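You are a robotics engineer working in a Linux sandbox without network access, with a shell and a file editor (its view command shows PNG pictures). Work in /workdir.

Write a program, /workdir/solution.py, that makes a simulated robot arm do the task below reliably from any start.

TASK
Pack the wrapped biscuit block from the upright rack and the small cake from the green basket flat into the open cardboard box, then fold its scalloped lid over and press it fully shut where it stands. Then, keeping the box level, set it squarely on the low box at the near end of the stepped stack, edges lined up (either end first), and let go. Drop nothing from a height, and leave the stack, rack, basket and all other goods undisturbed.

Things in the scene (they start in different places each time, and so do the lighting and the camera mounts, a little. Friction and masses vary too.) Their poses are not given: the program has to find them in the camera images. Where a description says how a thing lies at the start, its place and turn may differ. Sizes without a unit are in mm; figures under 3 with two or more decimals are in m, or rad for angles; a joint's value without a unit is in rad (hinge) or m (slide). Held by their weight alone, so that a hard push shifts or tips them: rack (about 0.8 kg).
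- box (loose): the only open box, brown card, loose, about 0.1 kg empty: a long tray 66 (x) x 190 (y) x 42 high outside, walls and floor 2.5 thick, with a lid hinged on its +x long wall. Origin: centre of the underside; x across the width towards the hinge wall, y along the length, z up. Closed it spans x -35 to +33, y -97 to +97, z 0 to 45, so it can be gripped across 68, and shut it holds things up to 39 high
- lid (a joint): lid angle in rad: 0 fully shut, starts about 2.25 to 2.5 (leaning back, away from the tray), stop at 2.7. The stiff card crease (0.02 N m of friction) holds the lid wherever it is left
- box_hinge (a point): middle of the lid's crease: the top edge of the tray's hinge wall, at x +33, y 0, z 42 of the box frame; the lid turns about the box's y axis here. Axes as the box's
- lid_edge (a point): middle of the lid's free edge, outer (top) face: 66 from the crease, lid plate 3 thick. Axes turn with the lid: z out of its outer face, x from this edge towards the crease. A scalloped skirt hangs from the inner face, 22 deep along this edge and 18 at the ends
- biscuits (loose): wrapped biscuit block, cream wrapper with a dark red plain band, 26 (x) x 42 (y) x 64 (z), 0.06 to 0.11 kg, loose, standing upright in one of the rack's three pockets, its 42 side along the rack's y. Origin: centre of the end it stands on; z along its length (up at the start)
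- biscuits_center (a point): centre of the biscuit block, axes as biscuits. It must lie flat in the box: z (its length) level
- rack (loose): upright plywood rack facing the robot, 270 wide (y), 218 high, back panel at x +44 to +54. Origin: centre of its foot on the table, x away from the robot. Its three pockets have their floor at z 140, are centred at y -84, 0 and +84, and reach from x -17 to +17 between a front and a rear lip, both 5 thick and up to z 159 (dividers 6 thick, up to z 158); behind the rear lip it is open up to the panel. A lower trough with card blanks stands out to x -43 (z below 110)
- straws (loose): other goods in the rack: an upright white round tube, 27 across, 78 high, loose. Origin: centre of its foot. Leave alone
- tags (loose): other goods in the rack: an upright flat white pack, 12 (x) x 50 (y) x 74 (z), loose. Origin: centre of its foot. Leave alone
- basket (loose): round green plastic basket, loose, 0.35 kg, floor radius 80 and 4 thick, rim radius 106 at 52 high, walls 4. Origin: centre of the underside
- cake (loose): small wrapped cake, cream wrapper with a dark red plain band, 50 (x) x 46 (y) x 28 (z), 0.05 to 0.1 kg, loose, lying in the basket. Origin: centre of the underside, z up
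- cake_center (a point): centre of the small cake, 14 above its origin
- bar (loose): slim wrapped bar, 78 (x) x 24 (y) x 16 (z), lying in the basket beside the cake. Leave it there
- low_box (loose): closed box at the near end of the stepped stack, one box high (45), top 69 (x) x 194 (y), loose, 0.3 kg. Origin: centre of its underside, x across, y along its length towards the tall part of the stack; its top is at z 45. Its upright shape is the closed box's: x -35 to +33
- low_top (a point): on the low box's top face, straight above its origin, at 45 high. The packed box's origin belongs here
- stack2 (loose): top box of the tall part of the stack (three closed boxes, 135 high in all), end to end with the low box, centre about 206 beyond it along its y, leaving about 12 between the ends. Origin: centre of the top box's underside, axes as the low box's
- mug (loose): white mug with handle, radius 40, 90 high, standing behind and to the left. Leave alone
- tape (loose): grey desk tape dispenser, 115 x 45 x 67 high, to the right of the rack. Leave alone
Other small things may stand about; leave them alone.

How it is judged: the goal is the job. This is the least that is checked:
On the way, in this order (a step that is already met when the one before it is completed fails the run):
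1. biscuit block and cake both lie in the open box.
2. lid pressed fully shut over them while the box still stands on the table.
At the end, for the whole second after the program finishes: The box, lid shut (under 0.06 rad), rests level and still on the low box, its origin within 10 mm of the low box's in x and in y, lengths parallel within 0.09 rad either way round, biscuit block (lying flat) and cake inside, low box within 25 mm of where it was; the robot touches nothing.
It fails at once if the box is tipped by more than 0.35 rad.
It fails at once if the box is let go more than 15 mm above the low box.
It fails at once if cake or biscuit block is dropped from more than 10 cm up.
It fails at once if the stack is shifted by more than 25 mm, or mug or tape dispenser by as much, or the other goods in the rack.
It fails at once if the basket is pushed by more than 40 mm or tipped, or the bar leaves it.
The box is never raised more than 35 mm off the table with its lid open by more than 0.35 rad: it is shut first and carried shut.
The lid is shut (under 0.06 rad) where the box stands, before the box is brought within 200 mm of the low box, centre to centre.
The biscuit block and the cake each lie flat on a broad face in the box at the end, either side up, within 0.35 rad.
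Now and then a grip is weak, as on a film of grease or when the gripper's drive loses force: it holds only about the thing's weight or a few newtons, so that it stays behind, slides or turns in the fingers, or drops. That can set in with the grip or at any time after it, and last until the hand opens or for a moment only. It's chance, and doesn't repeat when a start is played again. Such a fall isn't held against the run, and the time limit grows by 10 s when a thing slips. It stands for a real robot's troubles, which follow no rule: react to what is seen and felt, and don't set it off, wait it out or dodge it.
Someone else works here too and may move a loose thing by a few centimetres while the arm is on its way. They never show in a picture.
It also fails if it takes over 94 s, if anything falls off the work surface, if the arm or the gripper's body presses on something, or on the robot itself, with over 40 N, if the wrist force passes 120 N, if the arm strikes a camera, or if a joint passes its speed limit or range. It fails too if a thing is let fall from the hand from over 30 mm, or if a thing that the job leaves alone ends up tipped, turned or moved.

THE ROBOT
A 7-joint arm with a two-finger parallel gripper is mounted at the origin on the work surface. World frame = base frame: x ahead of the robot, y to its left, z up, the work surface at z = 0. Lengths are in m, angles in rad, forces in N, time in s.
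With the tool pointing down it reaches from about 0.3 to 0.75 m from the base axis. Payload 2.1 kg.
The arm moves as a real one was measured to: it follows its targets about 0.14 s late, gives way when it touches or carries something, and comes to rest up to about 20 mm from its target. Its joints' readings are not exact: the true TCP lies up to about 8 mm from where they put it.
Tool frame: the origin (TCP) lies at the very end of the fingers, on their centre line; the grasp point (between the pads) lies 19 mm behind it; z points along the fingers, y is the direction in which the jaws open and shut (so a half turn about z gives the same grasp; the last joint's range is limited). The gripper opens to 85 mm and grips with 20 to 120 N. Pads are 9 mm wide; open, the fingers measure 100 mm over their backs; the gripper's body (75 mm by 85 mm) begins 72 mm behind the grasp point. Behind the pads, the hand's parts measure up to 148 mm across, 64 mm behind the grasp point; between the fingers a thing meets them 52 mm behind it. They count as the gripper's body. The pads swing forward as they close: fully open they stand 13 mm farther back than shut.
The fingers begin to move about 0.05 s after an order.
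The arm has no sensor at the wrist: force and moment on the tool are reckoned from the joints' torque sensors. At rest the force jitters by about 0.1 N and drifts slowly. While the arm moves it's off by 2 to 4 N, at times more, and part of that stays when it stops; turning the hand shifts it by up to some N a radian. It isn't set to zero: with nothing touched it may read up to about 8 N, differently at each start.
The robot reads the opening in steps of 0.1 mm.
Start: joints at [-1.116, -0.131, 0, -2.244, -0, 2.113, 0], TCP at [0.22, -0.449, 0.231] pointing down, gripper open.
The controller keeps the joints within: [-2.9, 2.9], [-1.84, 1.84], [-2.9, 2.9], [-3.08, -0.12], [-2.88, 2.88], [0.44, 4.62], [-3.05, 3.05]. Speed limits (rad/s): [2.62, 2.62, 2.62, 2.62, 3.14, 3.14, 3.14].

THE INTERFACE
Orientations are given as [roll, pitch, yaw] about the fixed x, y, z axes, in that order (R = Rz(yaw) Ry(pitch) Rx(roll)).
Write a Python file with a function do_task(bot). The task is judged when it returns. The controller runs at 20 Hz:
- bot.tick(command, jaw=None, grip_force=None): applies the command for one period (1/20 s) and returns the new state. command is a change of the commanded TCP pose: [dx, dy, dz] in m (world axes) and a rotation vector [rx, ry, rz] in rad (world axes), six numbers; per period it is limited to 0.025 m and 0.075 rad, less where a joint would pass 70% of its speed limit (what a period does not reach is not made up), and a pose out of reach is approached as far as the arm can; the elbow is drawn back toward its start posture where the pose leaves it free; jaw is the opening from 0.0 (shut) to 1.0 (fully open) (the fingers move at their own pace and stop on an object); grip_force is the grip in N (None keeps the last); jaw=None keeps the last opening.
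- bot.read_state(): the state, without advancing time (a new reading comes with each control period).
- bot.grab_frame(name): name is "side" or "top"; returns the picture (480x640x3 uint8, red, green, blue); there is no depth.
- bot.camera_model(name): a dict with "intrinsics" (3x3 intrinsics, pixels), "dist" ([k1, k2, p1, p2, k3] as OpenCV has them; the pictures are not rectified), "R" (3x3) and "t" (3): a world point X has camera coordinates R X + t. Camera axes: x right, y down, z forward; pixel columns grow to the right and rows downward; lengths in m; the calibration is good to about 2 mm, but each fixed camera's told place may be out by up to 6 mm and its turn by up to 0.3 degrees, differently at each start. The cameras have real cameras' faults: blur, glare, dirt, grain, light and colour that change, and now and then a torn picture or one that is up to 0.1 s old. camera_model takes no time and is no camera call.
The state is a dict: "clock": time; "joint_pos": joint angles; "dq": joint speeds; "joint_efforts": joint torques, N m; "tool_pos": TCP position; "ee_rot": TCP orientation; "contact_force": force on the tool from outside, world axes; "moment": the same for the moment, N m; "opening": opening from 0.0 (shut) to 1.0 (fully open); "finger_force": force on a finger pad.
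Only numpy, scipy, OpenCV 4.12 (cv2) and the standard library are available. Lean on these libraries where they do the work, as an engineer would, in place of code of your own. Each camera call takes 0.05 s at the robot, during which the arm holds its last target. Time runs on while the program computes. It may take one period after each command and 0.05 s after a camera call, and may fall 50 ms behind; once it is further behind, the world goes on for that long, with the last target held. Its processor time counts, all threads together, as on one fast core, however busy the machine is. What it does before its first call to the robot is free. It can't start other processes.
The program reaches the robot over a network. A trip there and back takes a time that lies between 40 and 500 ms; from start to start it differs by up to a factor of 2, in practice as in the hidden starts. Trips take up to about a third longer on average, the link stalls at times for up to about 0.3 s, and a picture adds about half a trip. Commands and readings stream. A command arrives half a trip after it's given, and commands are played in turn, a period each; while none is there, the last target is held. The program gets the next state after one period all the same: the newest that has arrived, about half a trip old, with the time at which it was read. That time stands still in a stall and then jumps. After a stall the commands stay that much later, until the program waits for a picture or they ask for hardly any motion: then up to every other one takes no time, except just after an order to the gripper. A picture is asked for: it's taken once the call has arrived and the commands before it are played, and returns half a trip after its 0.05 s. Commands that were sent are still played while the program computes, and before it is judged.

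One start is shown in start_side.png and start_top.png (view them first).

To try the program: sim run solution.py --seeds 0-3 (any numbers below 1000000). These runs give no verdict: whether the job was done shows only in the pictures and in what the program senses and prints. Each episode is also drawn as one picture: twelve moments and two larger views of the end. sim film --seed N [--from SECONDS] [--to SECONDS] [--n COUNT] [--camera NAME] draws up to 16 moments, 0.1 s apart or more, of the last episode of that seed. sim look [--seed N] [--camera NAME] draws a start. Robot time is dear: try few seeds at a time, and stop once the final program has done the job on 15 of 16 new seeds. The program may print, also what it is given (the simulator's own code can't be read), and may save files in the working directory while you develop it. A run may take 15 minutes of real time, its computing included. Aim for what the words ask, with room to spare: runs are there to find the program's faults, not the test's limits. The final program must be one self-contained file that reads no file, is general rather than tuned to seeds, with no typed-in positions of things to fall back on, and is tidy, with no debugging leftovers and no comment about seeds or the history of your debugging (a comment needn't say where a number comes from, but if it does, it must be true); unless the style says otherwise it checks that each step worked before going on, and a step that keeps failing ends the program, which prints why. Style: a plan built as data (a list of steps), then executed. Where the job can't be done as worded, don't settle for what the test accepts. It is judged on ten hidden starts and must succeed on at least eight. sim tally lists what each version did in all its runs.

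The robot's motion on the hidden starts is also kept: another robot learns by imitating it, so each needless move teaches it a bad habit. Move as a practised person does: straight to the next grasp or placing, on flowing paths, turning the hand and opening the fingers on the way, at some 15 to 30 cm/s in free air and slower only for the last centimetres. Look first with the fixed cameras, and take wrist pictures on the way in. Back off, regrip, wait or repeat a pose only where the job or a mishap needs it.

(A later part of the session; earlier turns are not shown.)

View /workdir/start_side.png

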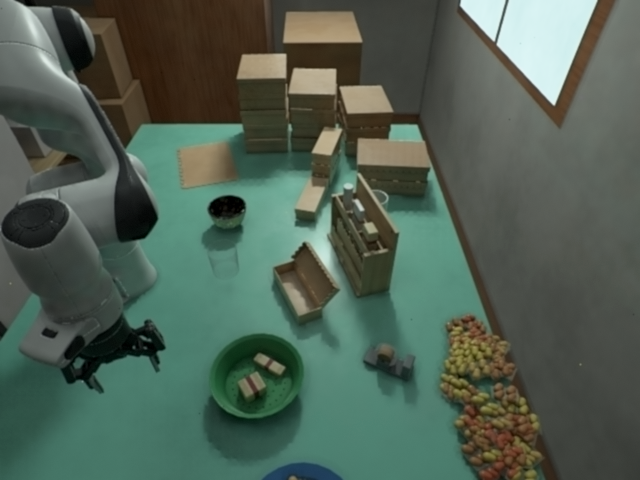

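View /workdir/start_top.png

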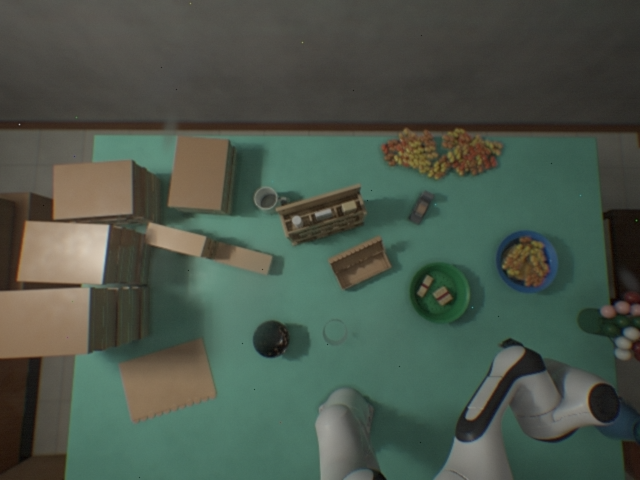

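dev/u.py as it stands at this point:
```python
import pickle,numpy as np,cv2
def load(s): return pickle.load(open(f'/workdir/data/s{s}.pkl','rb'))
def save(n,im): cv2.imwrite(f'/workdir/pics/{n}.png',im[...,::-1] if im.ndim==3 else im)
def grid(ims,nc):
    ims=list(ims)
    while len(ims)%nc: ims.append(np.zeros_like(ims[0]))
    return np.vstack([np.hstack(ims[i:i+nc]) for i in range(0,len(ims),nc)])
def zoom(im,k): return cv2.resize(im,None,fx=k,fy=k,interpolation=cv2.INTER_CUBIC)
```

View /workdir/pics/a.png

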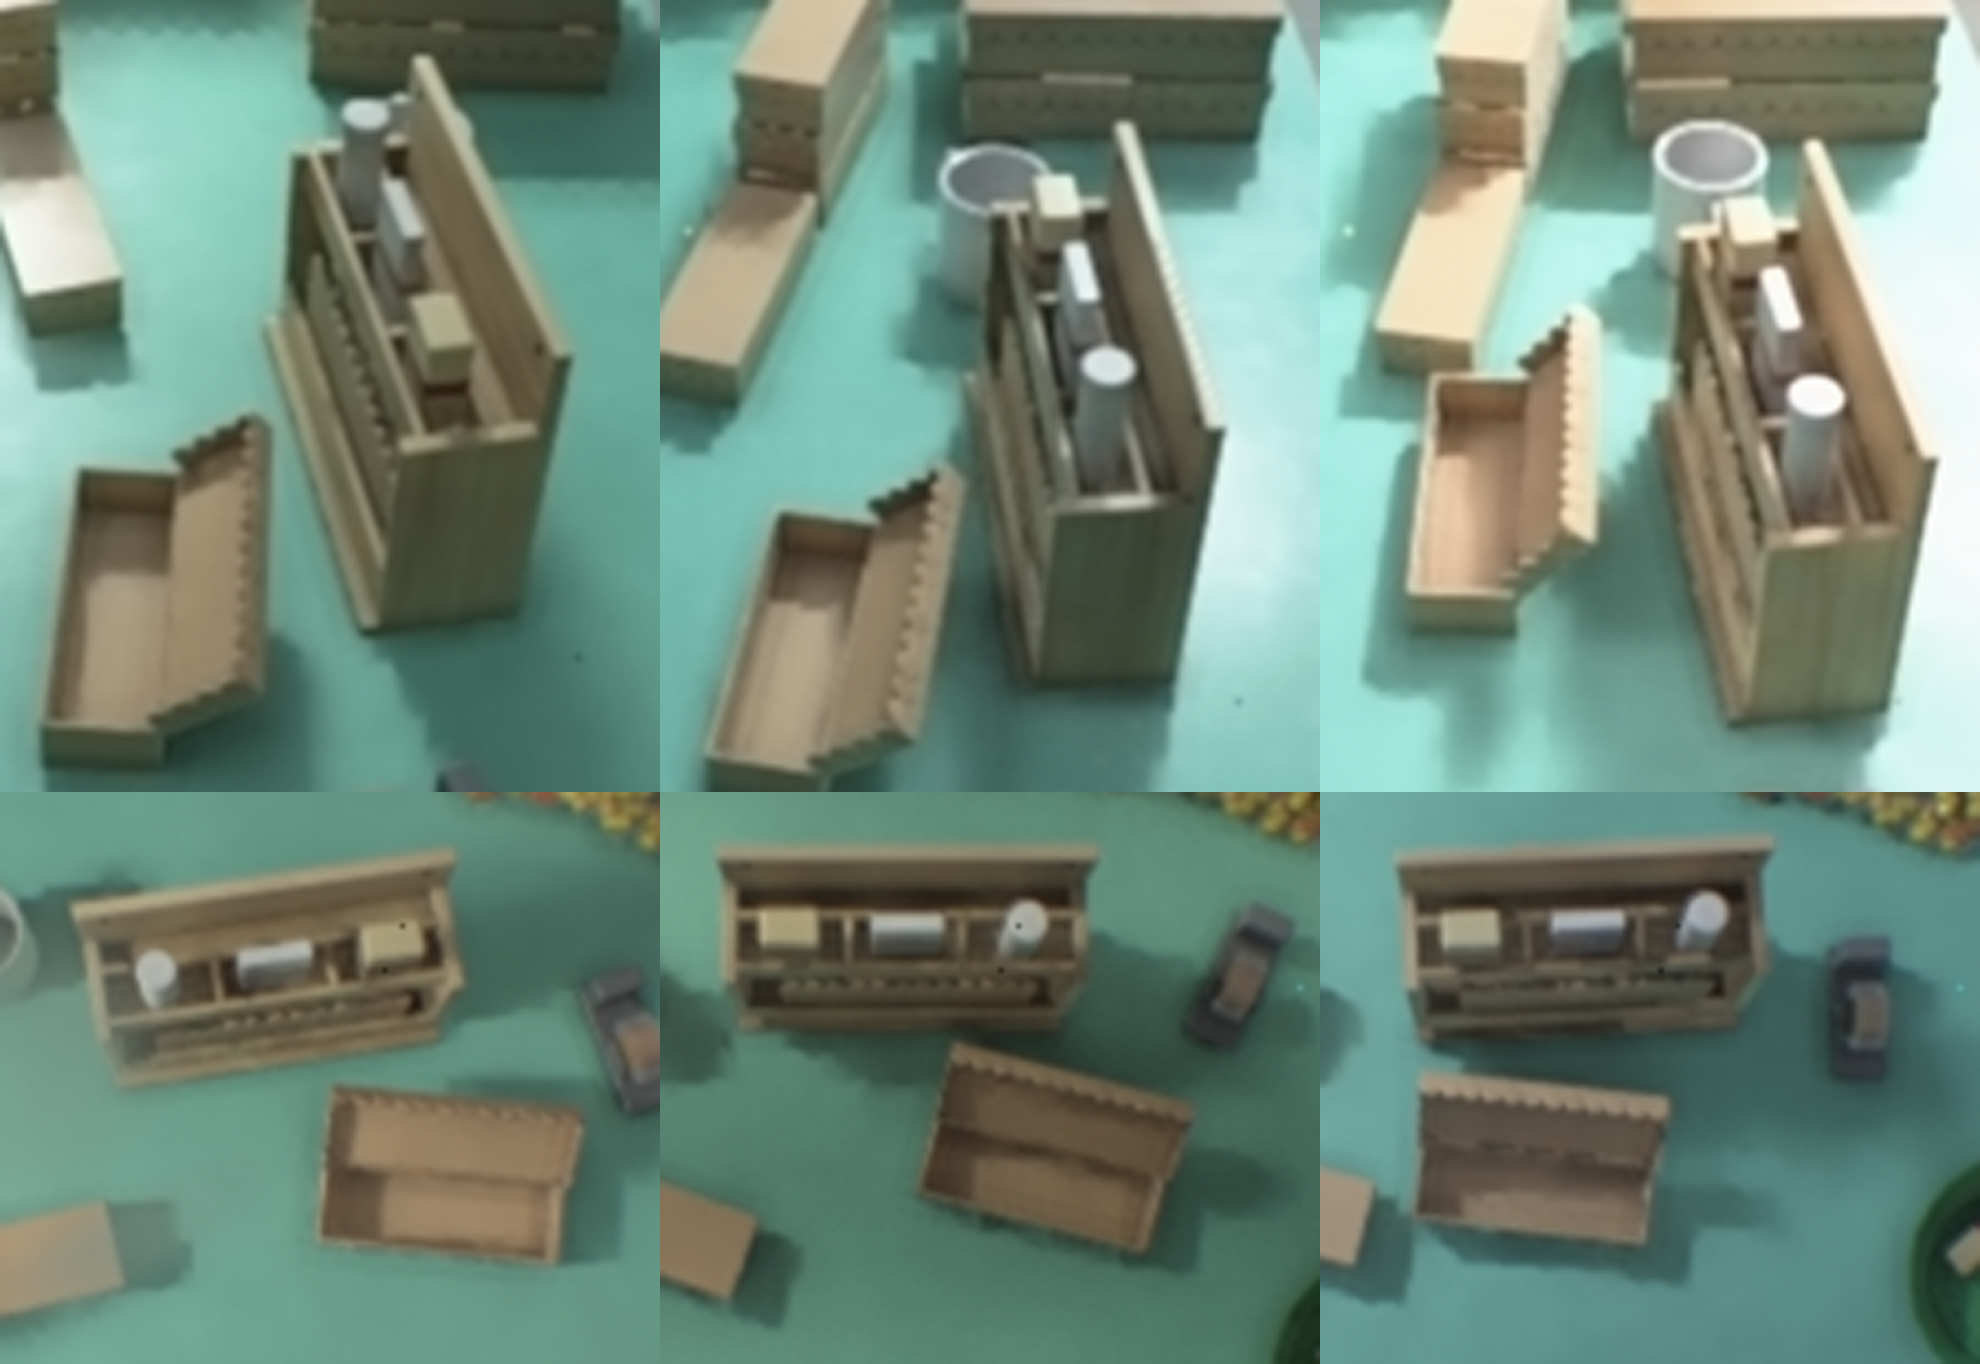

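```bash
cd /workdir; cat > dev/exp1.py <<'E'
import numpy as np, pickle, time
from scipy.spatial.transform import Rotation as Ro
def do_task(bot):
    d={'cam':{n:bot.camera_model(n) for n in('side','top')},'log':[],'pics':[]}
    s=bot.read_state(); p=s['tool_pos'].copy(); R=Ro.from_euler('xyz',s['ee_rot'])
    def snap():
        d['pics'].append(dict(side=bot.grab_frame('side'),top=bot.grab_frame('top'),state=bot.read_state()))
    def go(q,yaw,tilt,T,jaw=None,hold=16,pic=True):
        nonlocal p,R
        R1=Ro.from_euler('xyz',[np.pi,-tilt,yaw]); p0=p.copy(); R0=R; rv=(R1*R0.inv()).as_rotvec(); n=int(T*20)
        for i in range(1,n+hold+1):
            u=min(i/n,1); u=u*u*(3-2*u)
            pn=p0+(np.array(q)-p0)*u; Rn=Ro.from_rotvec(rv*u)*R0
            s=bot.tick(np.r_[pn-p,(Rn*R.inv()).as_rotvec()],jaw=jaw); p,R=pn,Rn
            d['log'].append((p.copy(),R.as_rotvec(),s))
        if pic: snap()
    snap()
    go([.45,-.33,.12],0,0,1.6)
    go([.45,-.33,.09],0,0,.6,jaw=.8)
    go([.452,-.33,.09],0,0,.2,pic=False,hold=8)
    go([.454,-.33,.09],0,0,.2,pic=False,hold=8)
    go([.456,-.33,.09],0,0,.2,pic=False,hold=8)
    go([.450,-.33,.09],0,0,.2,pic=False,hold=8)
    go([.42,-.22,.09],-1.57,0,1.8,jaw=.55)
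    go([.40,-.05,.08],-1.57,0,1.2,jaw=1)
    go([.40,-.05,.08],0,0,1.8,jaw=0)
    go([.5,-.05,.22],0,.4,1.2,jaw=.8,pic=False,hold=0)
    go([.60,-.03,.25],0,.85,1.0,jaw=.8)
    go([.45,.3,.17],1.57,0,2.6,jaw=.8)
    pickle.dump(d,open('/workdir/data/exp1_%.5f.pkl'%d['cam']['top']['t'][0],'wb'))
E
sim run dev/exp1.py --seeds 0; ls data/exp*
```

```text
seed 0: ran (23.88 s)
  peaks (forces smoothed over 0.04 s; joint_speed as a share of its limit): {'wrist_N': 0.99, 'joint_speed': 0.57}
seed 0 drawn, picture: /workdir/pics/film_21_0.png
1 run
data/exp1_0.02814.pkl
```

```bash
cd /workdir/dev; cat >> u.py <<'E'
def plot(name,series,W=1500,H=220):
    from PIL import Image
    rows=[]
    for title,t,ys in series:
        im=np.full((H,W,3),255,np.uint8); ys=np.asarray(ys,float).reshape(len(t),-1); t=np.asarray(t)
        lo,hi=np.nanmin(ys),np.nanmax(ys); hi+=1e-9
        X=lambda t_:(50+(t_-t[0])/(t[-1]-t[0])*(W-60)); Y=lambda y:(H-15-(y-lo)/(hi-lo)*(H-30))
        st=10**np.floor(np.log10((hi-lo)/2)); st*=(5 if (hi-lo)/st>15 else 2 if (hi-lo)/st>8 else 1)
        for y in np.arange(np.ceil(lo/st)*st,hi,st):
            cv2.line(im,(50,int(Y(y))),(W,int(Y(y))),(220,220,220)); cv2.putText(im,'%.3g'%round(y,9),(2,int(Y(y))+4),0,.4,(0,0,0))
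        for x in np.arange(np.ceil(t[0]),t[-1],1 if t[-1]-t[0]<30 else 2):
            cv2.line(im,(int(X(x)),0),(int(X(x)),H),(220,220,220)); cv2.putText(im,'%d'%x,(int(X(x)),H-3),0,.4,(0,0,0))
        for k in range(ys.shape[1]):
            cv2.polylines(im,[np.c_[X(t),Y(ys[:,k])].astype(np.int32)],False,[(220,0,0),(0,160,0),(0,0,255),(0,0,0),(200,0,200),(0,180,180),(220,140,0)][k%7],1,cv2.LINE_AA)
        cv2.putText(im,title,(60,14),0,.5,(0,0,0)); rows.append(im)
    save(name,np.vstack(rows))
E
python3 - <<'E'
from u import *
from scipy.spatial.transform import Rotation as Ro
d=pickle.load(open('../data/exp1_0.02814.pkl','rb'))
L=d['log']; t=np.array([l[2]['clock'] for l in L]); P=np.array([l[0] for l in L]); M=np.array([l[2]['tool_pos'] for l in L])
er=np.array([(Ro.from_euler('xyz',l[2]['ee_rot'])*Ro.from_rotvec(l[1]).inv()).as_rotvec() for l in L])
F=np.array([l[2]['contact_force'] for l in L])
plot('a',[('cmd',t,P),('err mm',t,np.clip((M-P)*1e3,-25,25)),('rot err',t,np.clip(er,-.06,.06)),('F',t,F),('open',t,[l[2]['opening'] for l in L]),('q',t,[l[2]['joint_pos'] for l in L])])
ims=[]
for p in d['pics']:
    s=p['state']; row=[]
    for n in('side','top'):
        c=d['cam'][n]; uv=cv2.projectPoints(s['tool_pos'][None],cv2.Rodrigues(c['R'])[0],c['t'],c['intrinsics'],c['dist'])[0].ravel()
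        x,y=np.round(uv).astype(int); im=cv2.copyMakeBorder(p[n],80,80,80,80,0)[y+80-70:y+80+40,x+80-55:x+80+55]
        im=zoom(im,4.4); cv2.circle(im,(int((uv[0]-x+55.5)*4.4),int((uv[1]-y+70.5)*4.4)),3,(255,0,0),-1); row.append(im)
    ims.append(np.hstack(row))
save('b',grid(ims,2))
E
```

View /workdir/pics/a.png

View /workdir/pics/b.png

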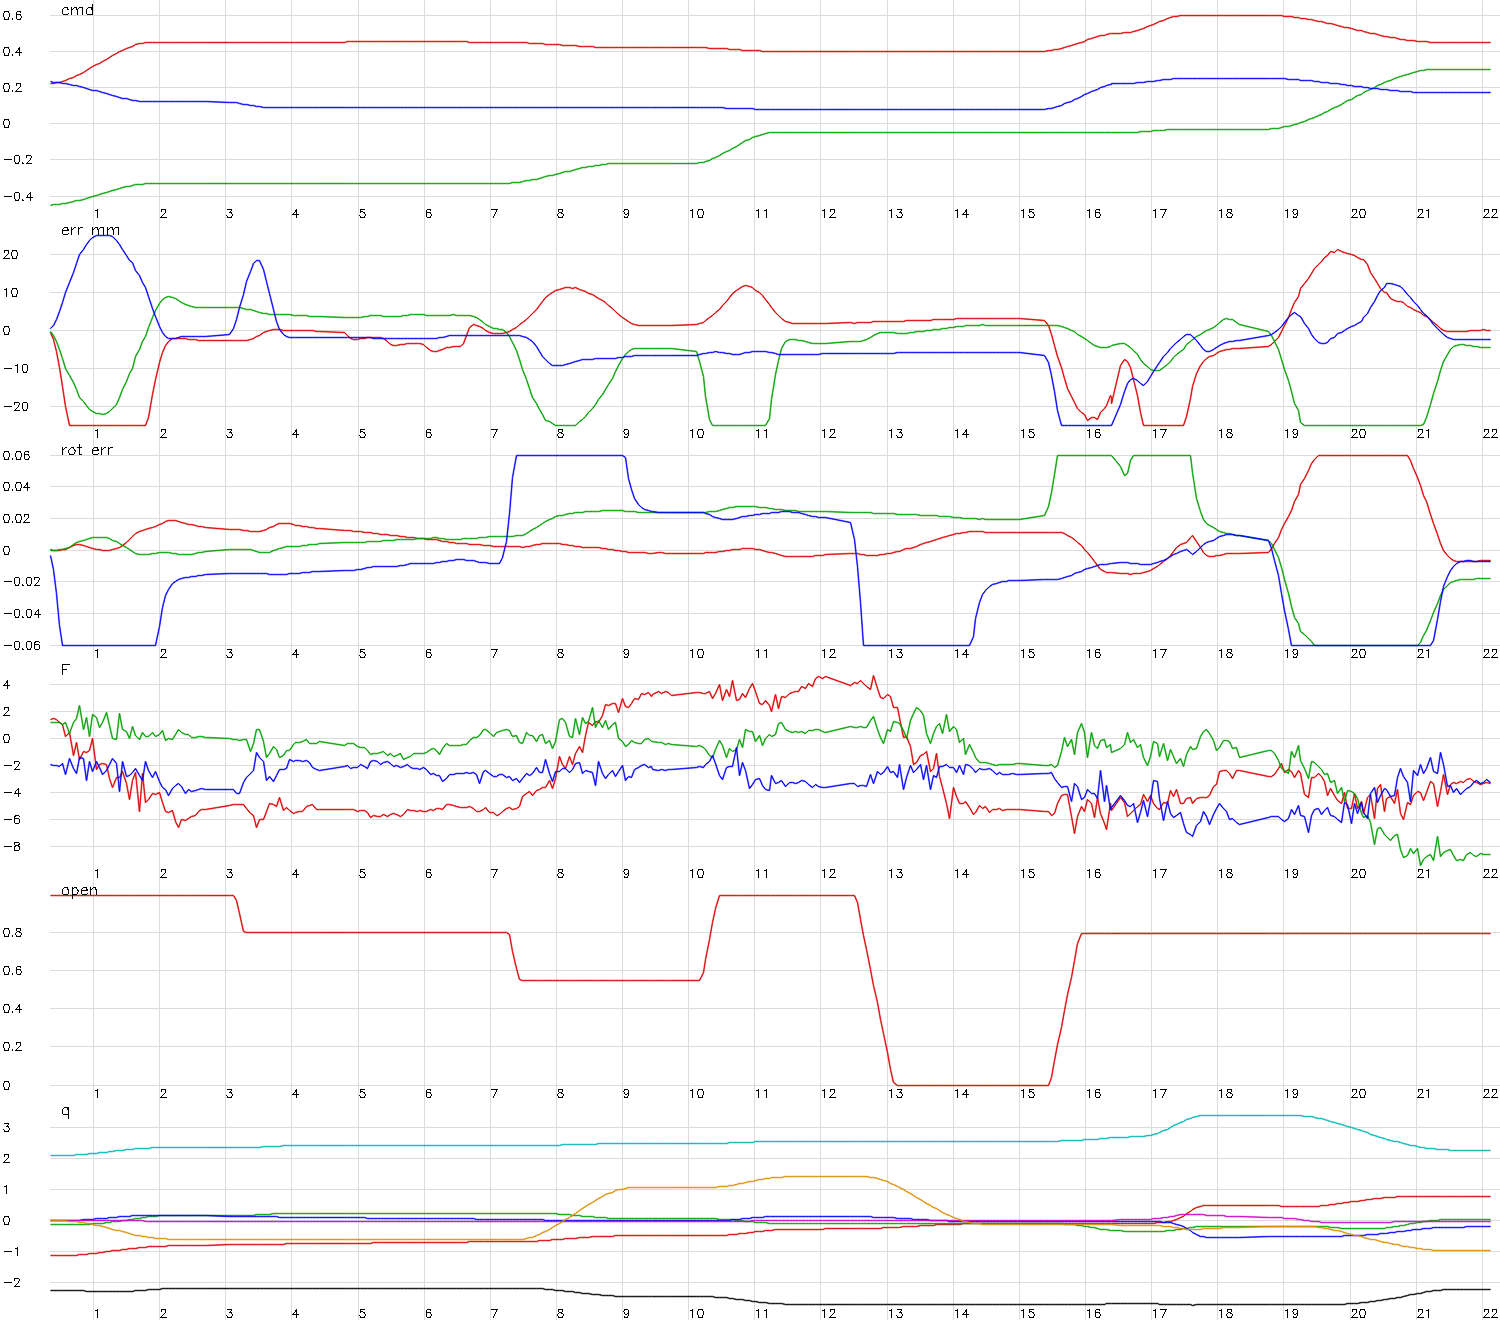

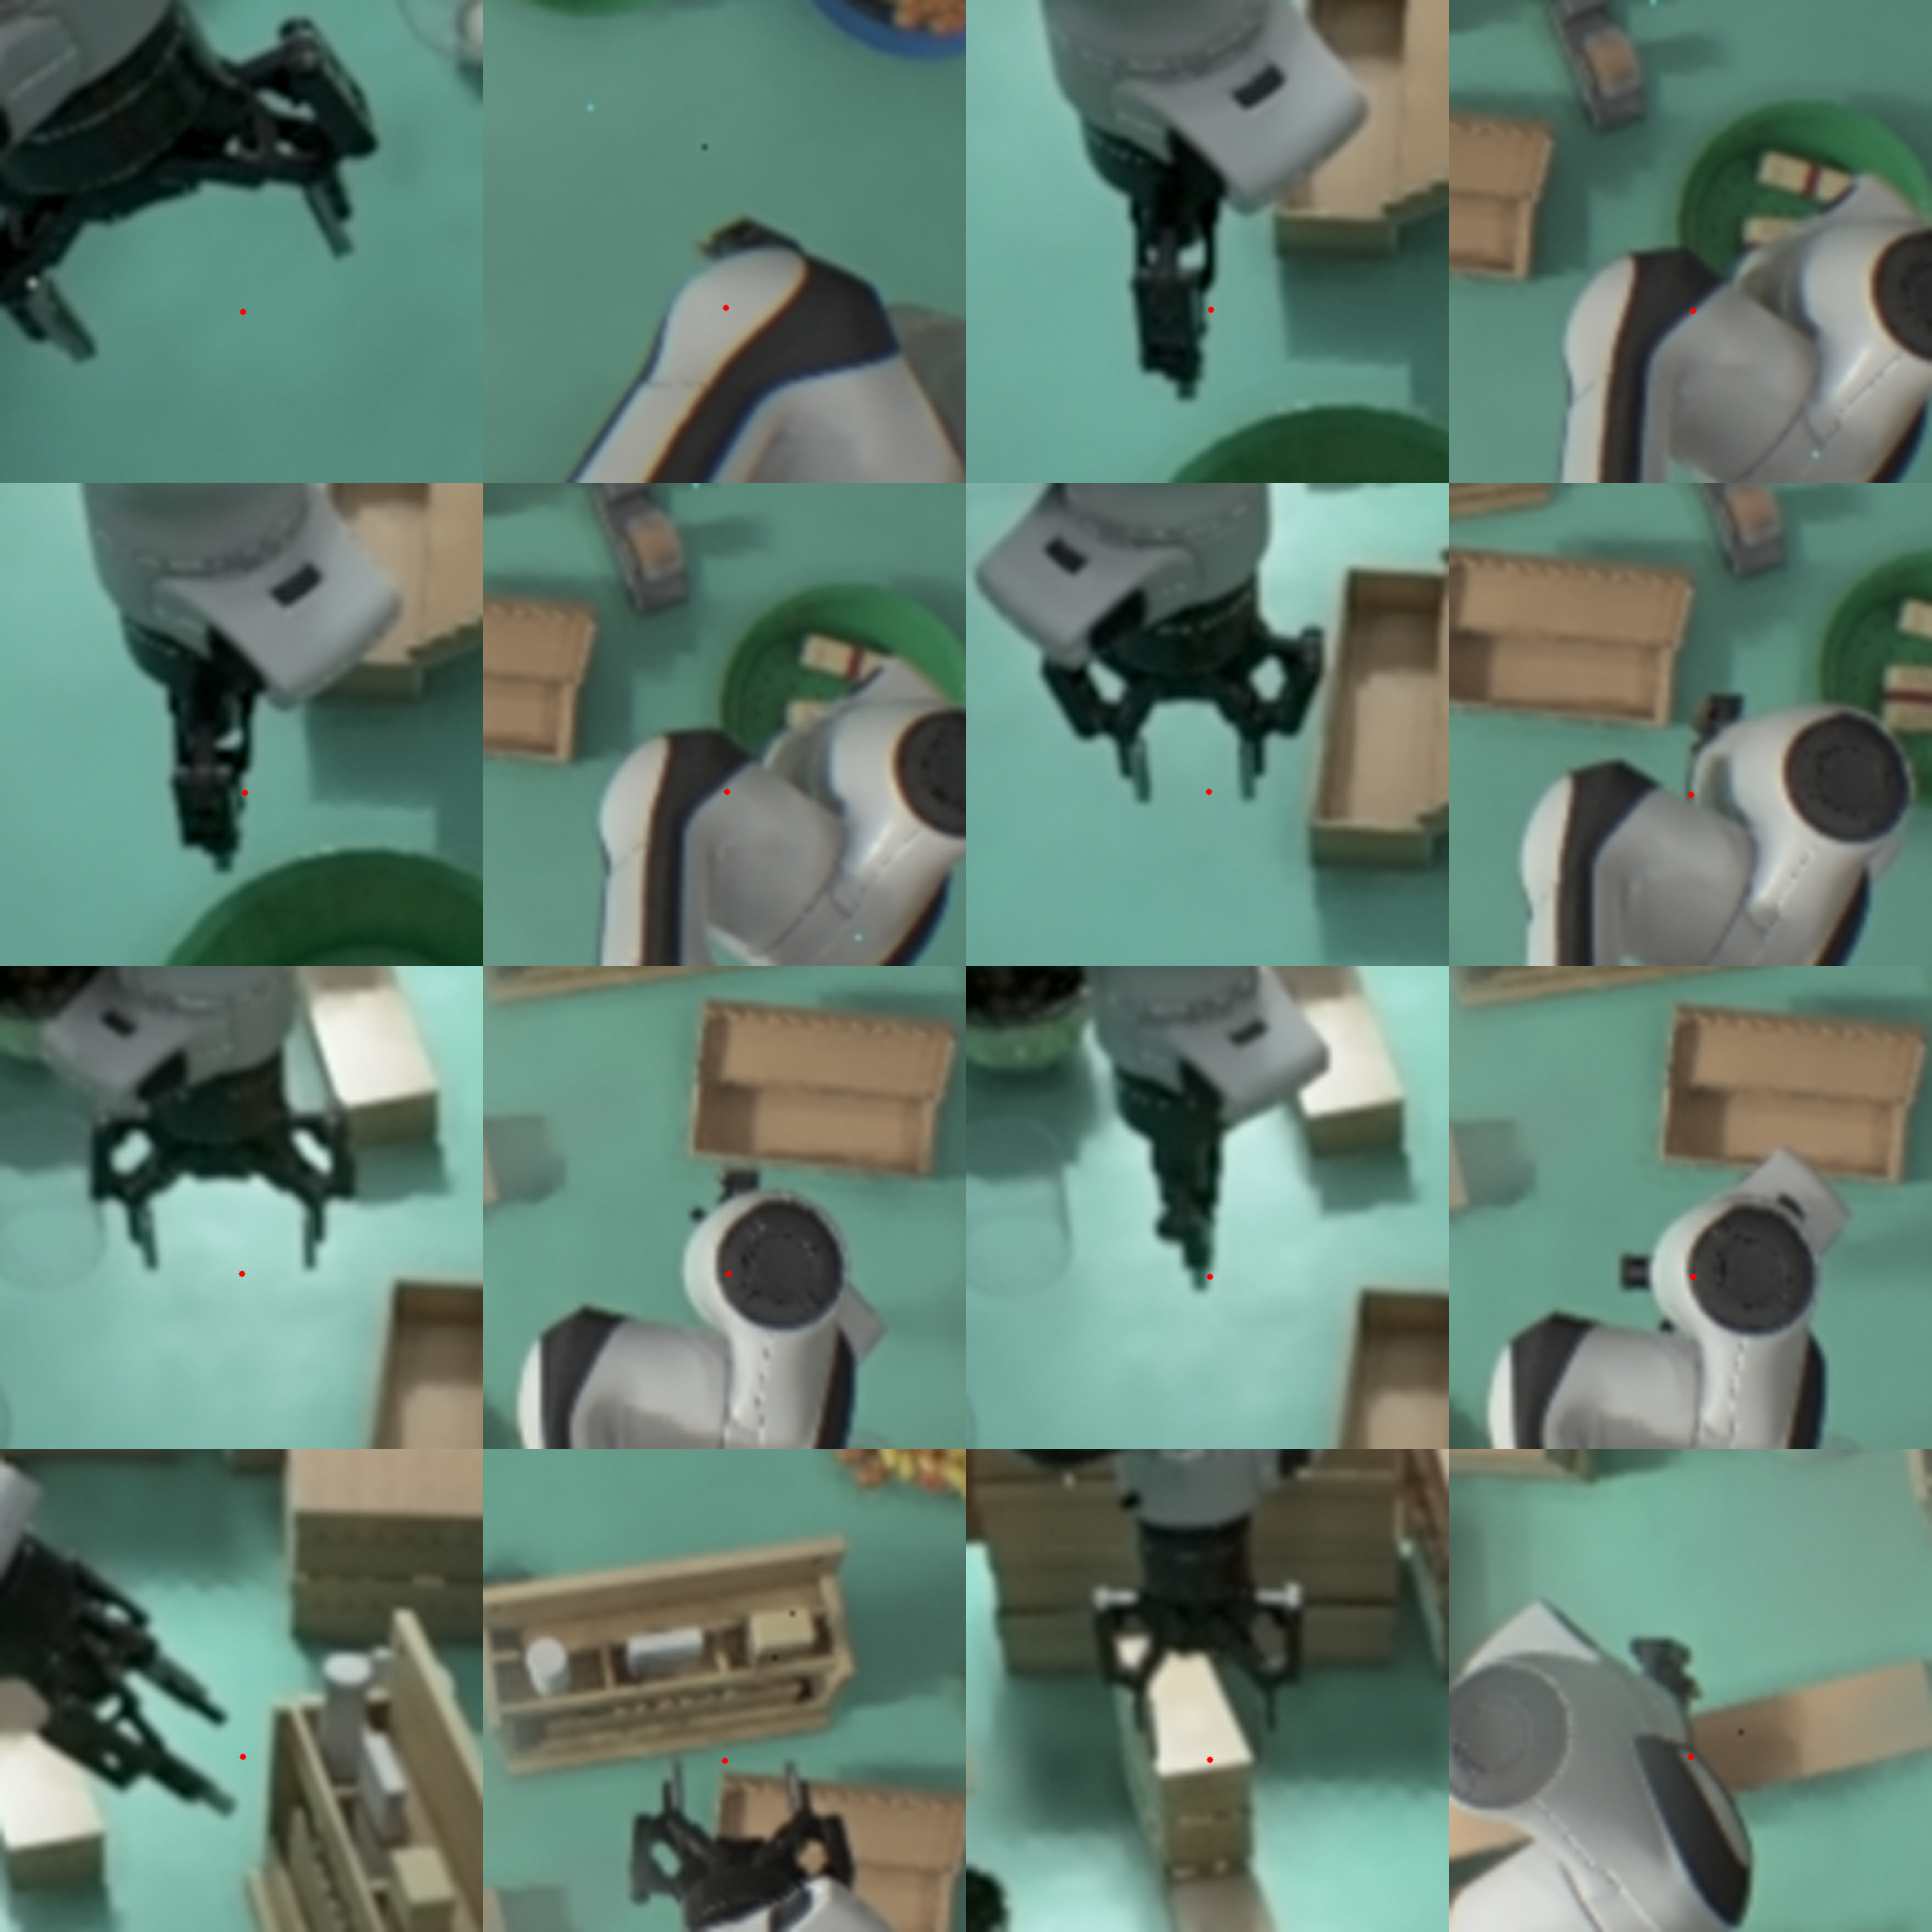

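```bash
cd /workdir/dev; python3 - <<'E'
from u import *
ims=[];i2=[]
for s in (0,2,7,8,9,10,11,18):
    d=load(s)
    for n,sl,o in(('top',np.s_[140:370,130:500],ims),('side',np.s_[110:480,150:470],i2)):
        a=cv2.GaussianBlur(d[n][0].astype(np.float32),(0,0),.7)+8
        w=np.log(a[...,0]/a[...,1])
        o.append(np.clip(zoom(w[sl],1.3)*200+160,0,255).astype(np.uint8))
save('a',np.vstack([grid(ims,4)[:,:1664+260],cv2.copyMakeBorder(grid(i2,4),0,0,0,260,0)]))
# chromatic aberration: scale of R and B vs G
for s in range(0,20,2):
    d=load(s); out=[]
    for n in('top','side'):
        a=np.mean(d[n],0).astype(np.float32); hp=[cv2.GaussianBlur(a[...,k],(0,0),1)-cv2.GaussianBlur(a[...,k],(0,0),3) for k in range(3)]
        for k in(0,2):
            best=[]
            ks=np.linspace(-.006,.006,49)
            for e in ks:
                M=np.array([[1+e,0,-e*319.5],[0,1+e,-e*239.5]]); w=cv2.warpAffine(hp[k],M,(640,480),flags=cv2.INTER_CUBIC|cv2.WARP_INVERSE_MAP)
                sl=np.s_[10:-10,10:-10]; best.append((w[sl]*hp[1][sl]).sum()/np.sqrt((w[sl]**2).sum()))
            out.append(ks[np.argmax(best)])
    print(s,np.round(out,4))
E
```

View /workdir/pics/a.png

```text
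0 [ 0.002  -0.0023  0.      0.    ]
2 [ 0.002  -0.0023  0.     -0.0003]
4 [ 0.002  -0.0025  0.      0.    ]
6 [ 0.002  -0.0025  0.     -0.0003]
8 [ 0.0017 -0.0023  0.     -0.0003]
10 [ 0.002  -0.0023  0.     -0.0003]
12 [ 0.002 -0.002  0.     0.   ]
14 [ 0.002  -0.0023  0.     -0.0003]
16 [ 0.0017 -0.002   0.      0.    ]
18 [ 0.0017 -0.0023  0.     -0.0003]
```

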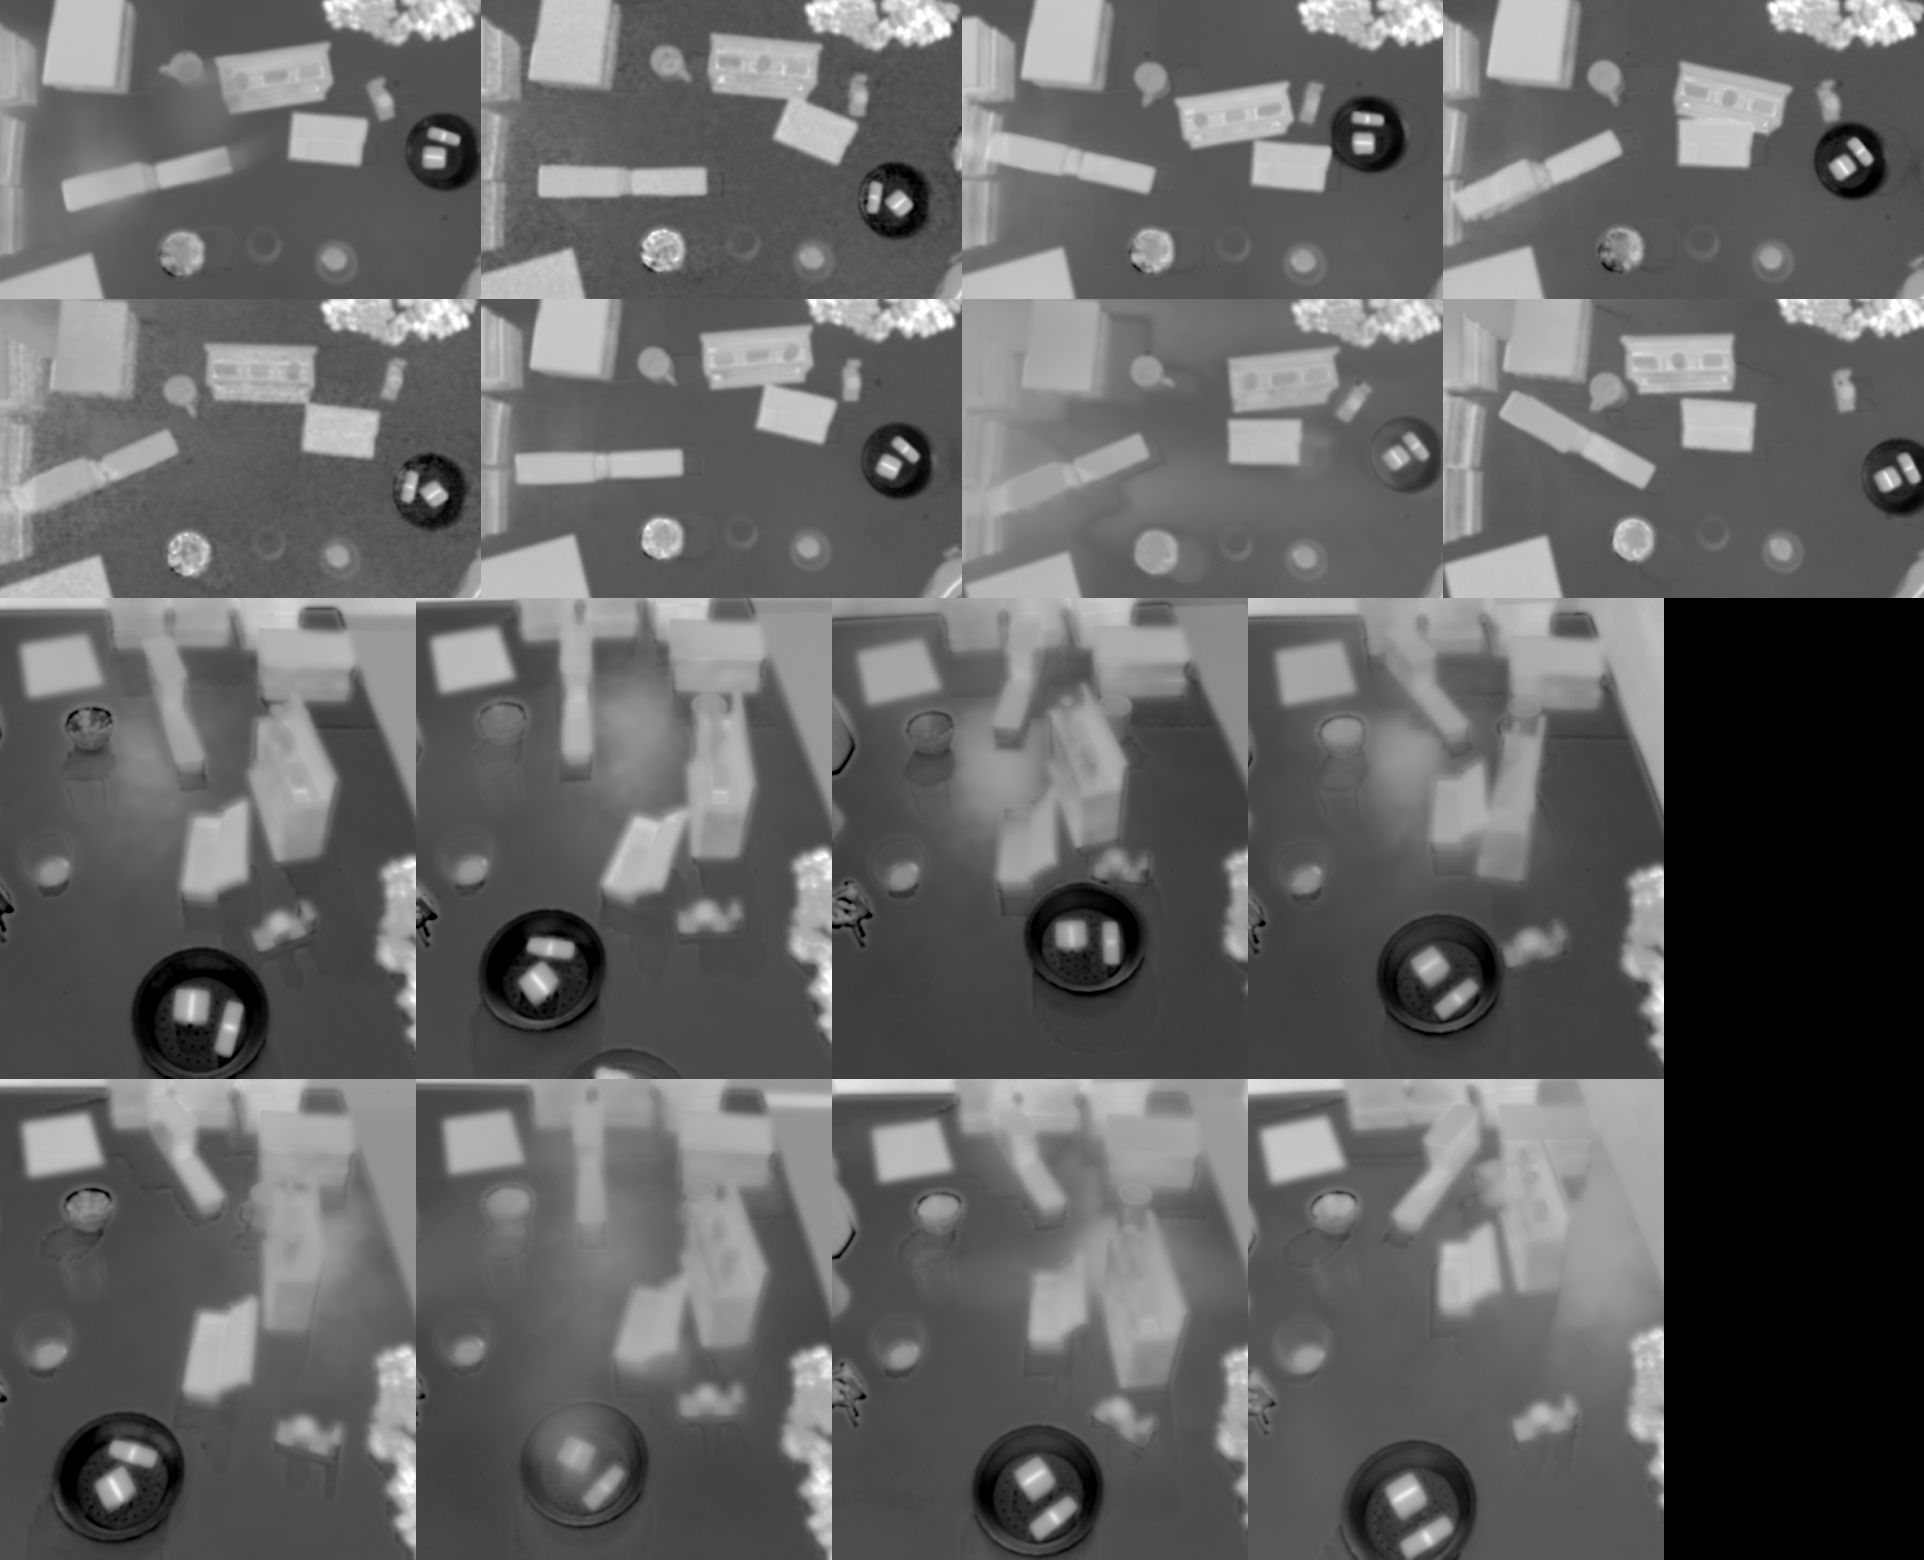

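```bash
cd /workdir/dev; python3 - <<'E'
from u import *
from scipy.spatial.transform import Rotation as Ro
from scipy.optimize import least_squares
np.set_printoptions(precision=4,suppress=True,linewidth=150)
d=pickle.load(open('../data/exp1_0.02814.pkl','rb'))
A=[0,0,0,.0825,-.0825,0,.088];D=[.333,0,.316,0,.384,0,0];AL=np.array([0,-1,1,1,-1,1,1])*np.pi/2
def fk(q):
    T=np.eye(4);o=[]
    for a,dd,al,t in zip(A,D,AL,q):
        c,s,ca,sa=np.cos(t),np.sin(t),np.cos(al),np.sin(al)
        T=T@np.array([[c,-s,0,a],[s*ca,c*ca,-sa,-dd*sa],[s*sa,c*sa,ca,dd*ca],[0,0,0,1]]);o.append(T)
    return o
for p in d['pics']:
    s=p['state'];T=fk(s['joint_pos'])[-1]
    print(T[:3,:3].T@(s['tool_pos']-T[:3,3]),Ro.from_matrix(T[:3,:3].T@Ro.from_euler('xyz',s['ee_rot']).as_matrix()).as_rotvec(),s['joint_pos'],s['opening'])
L=d['log']; t=np.array([l[2]['clock'] for l in L]); P=np.array([l[0] for l in L]); M=np.array([l[2]['tool_pos'] for l in L])
print(np.round(np.diff(t),3)[:120])
# lag model in tick index
def model(delay,tau):
    i=np.arange(len(P)); X=np.stack([np.interp(i-delay,i,P[:,k]) for k in range(3)],1); Y=X.copy(); a=1-np.exp(-1/tau)
    for k in range(1,len(P)): Y[k]=Y[k-1]+a*(X[k]-Y[k-1])
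    return Y
r=least_squares(lambda x:(model(*x)-M).ravel(),[2.2,2.],loss='soft_l1',f_scale=.003);print(r.x)
plot('a',[('v',t,np.gradient(P,axis=0)*20),('err mm',t,(M-model(*r.x))*1e3)],H=400)
E
```

View /workdir/pics/a.png

```text
[ 0.     -0.      0.2984] [0. 0. 0.] [-1.116  -0.13    0.     -2.2435 -0.      2.1125  0.    ] 0.9998360655737705
[ 0.     -0.      0.2984] [0. 0. 0.] [-0.7787  0.1772  0.1498 -2.179  -0.0224  2.3467 -0.6007] 0.9998360655737705
[ 0.     -0.      0.2984] [0. 0. 0.] [-0.7232  0.2401  0.0929 -2.179  -0.0224  2.407  -0.6033] 0.8006206088992974
[-0.     -0.      0.2984] [ 0. -0. -0.] [-0.4813  0.0597 -0.0041 -2.4466 -0.021   2.4862  1.0778] 0.5500351288056206
[-0.     -0.      0.2984] [ 0. -0. -0.] [-0.2551 -0.1011  0.1297 -2.6819  0.0139  2.5583  1.4114] 0.9998360655737705
[ 0.     -0.      0.2984] [0. 0. 0.] [-0.0973 -0.1011 -0.0274 -2.6823  0.0112  2.5606 -0.115 ] 0.0
[-0.     -0.      0.2984] [ 0. -0.  0.] [ 0.4766 -0.1699 -0.5183 -2.7062  0.0988  3.4019 -0.1883] 0.799367681498829
[ 0.     -0.      0.2984] [0. 0. 0.] [ 0.7517  0.0493 -0.1652 -2.209  -0.0087  2.2688 -0.9707] 0.799367681498829
[0.05  0.042 0.058 0.042 0.05  0.058 0.05  0.05  0.042 0.058 0.05  0.05  0.05  0.05  0.05  0.05  0.05  0.05  0.05  0.05  0.05  0.05  0.05  0.05
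 0.042 0.058 0.05  0.05  0.042 0.05  0.058 0.042 0.058 0.05  0.05  0.042 0.058 0.05  0.05  0.042 0.05  0.058 0.042 0.058 0.05  0.042 0.058 0.367
 0.058 0.05  0.042 0.058 0.05  0.05  0.05  0.05  0.042 0.058 0.05  0.042 0.058 0.05  0.05  0.05  0.05  0.05  0.05  0.042 0.05  0.058 0.05  0.05
 0.042 0.058 0.05  0.375 0.05  0.05  0.042 0.058 0.05  0.05  0.05  0.05  0.042 0.058 0.042 0.058 0.05  0.042 0.058 0.042 0.058 0.042 0.058 0.05
 0.05  0.05  0.042 0.05  0.058 0.05  0.05  0.05  0.042 0.05  0.058 0.042 0.058 0.042 0.058 0.05  0.05  0.05  0.05  0.05  0.05  0.05  0.042 0.058]
[3.6301 1.7469]
```

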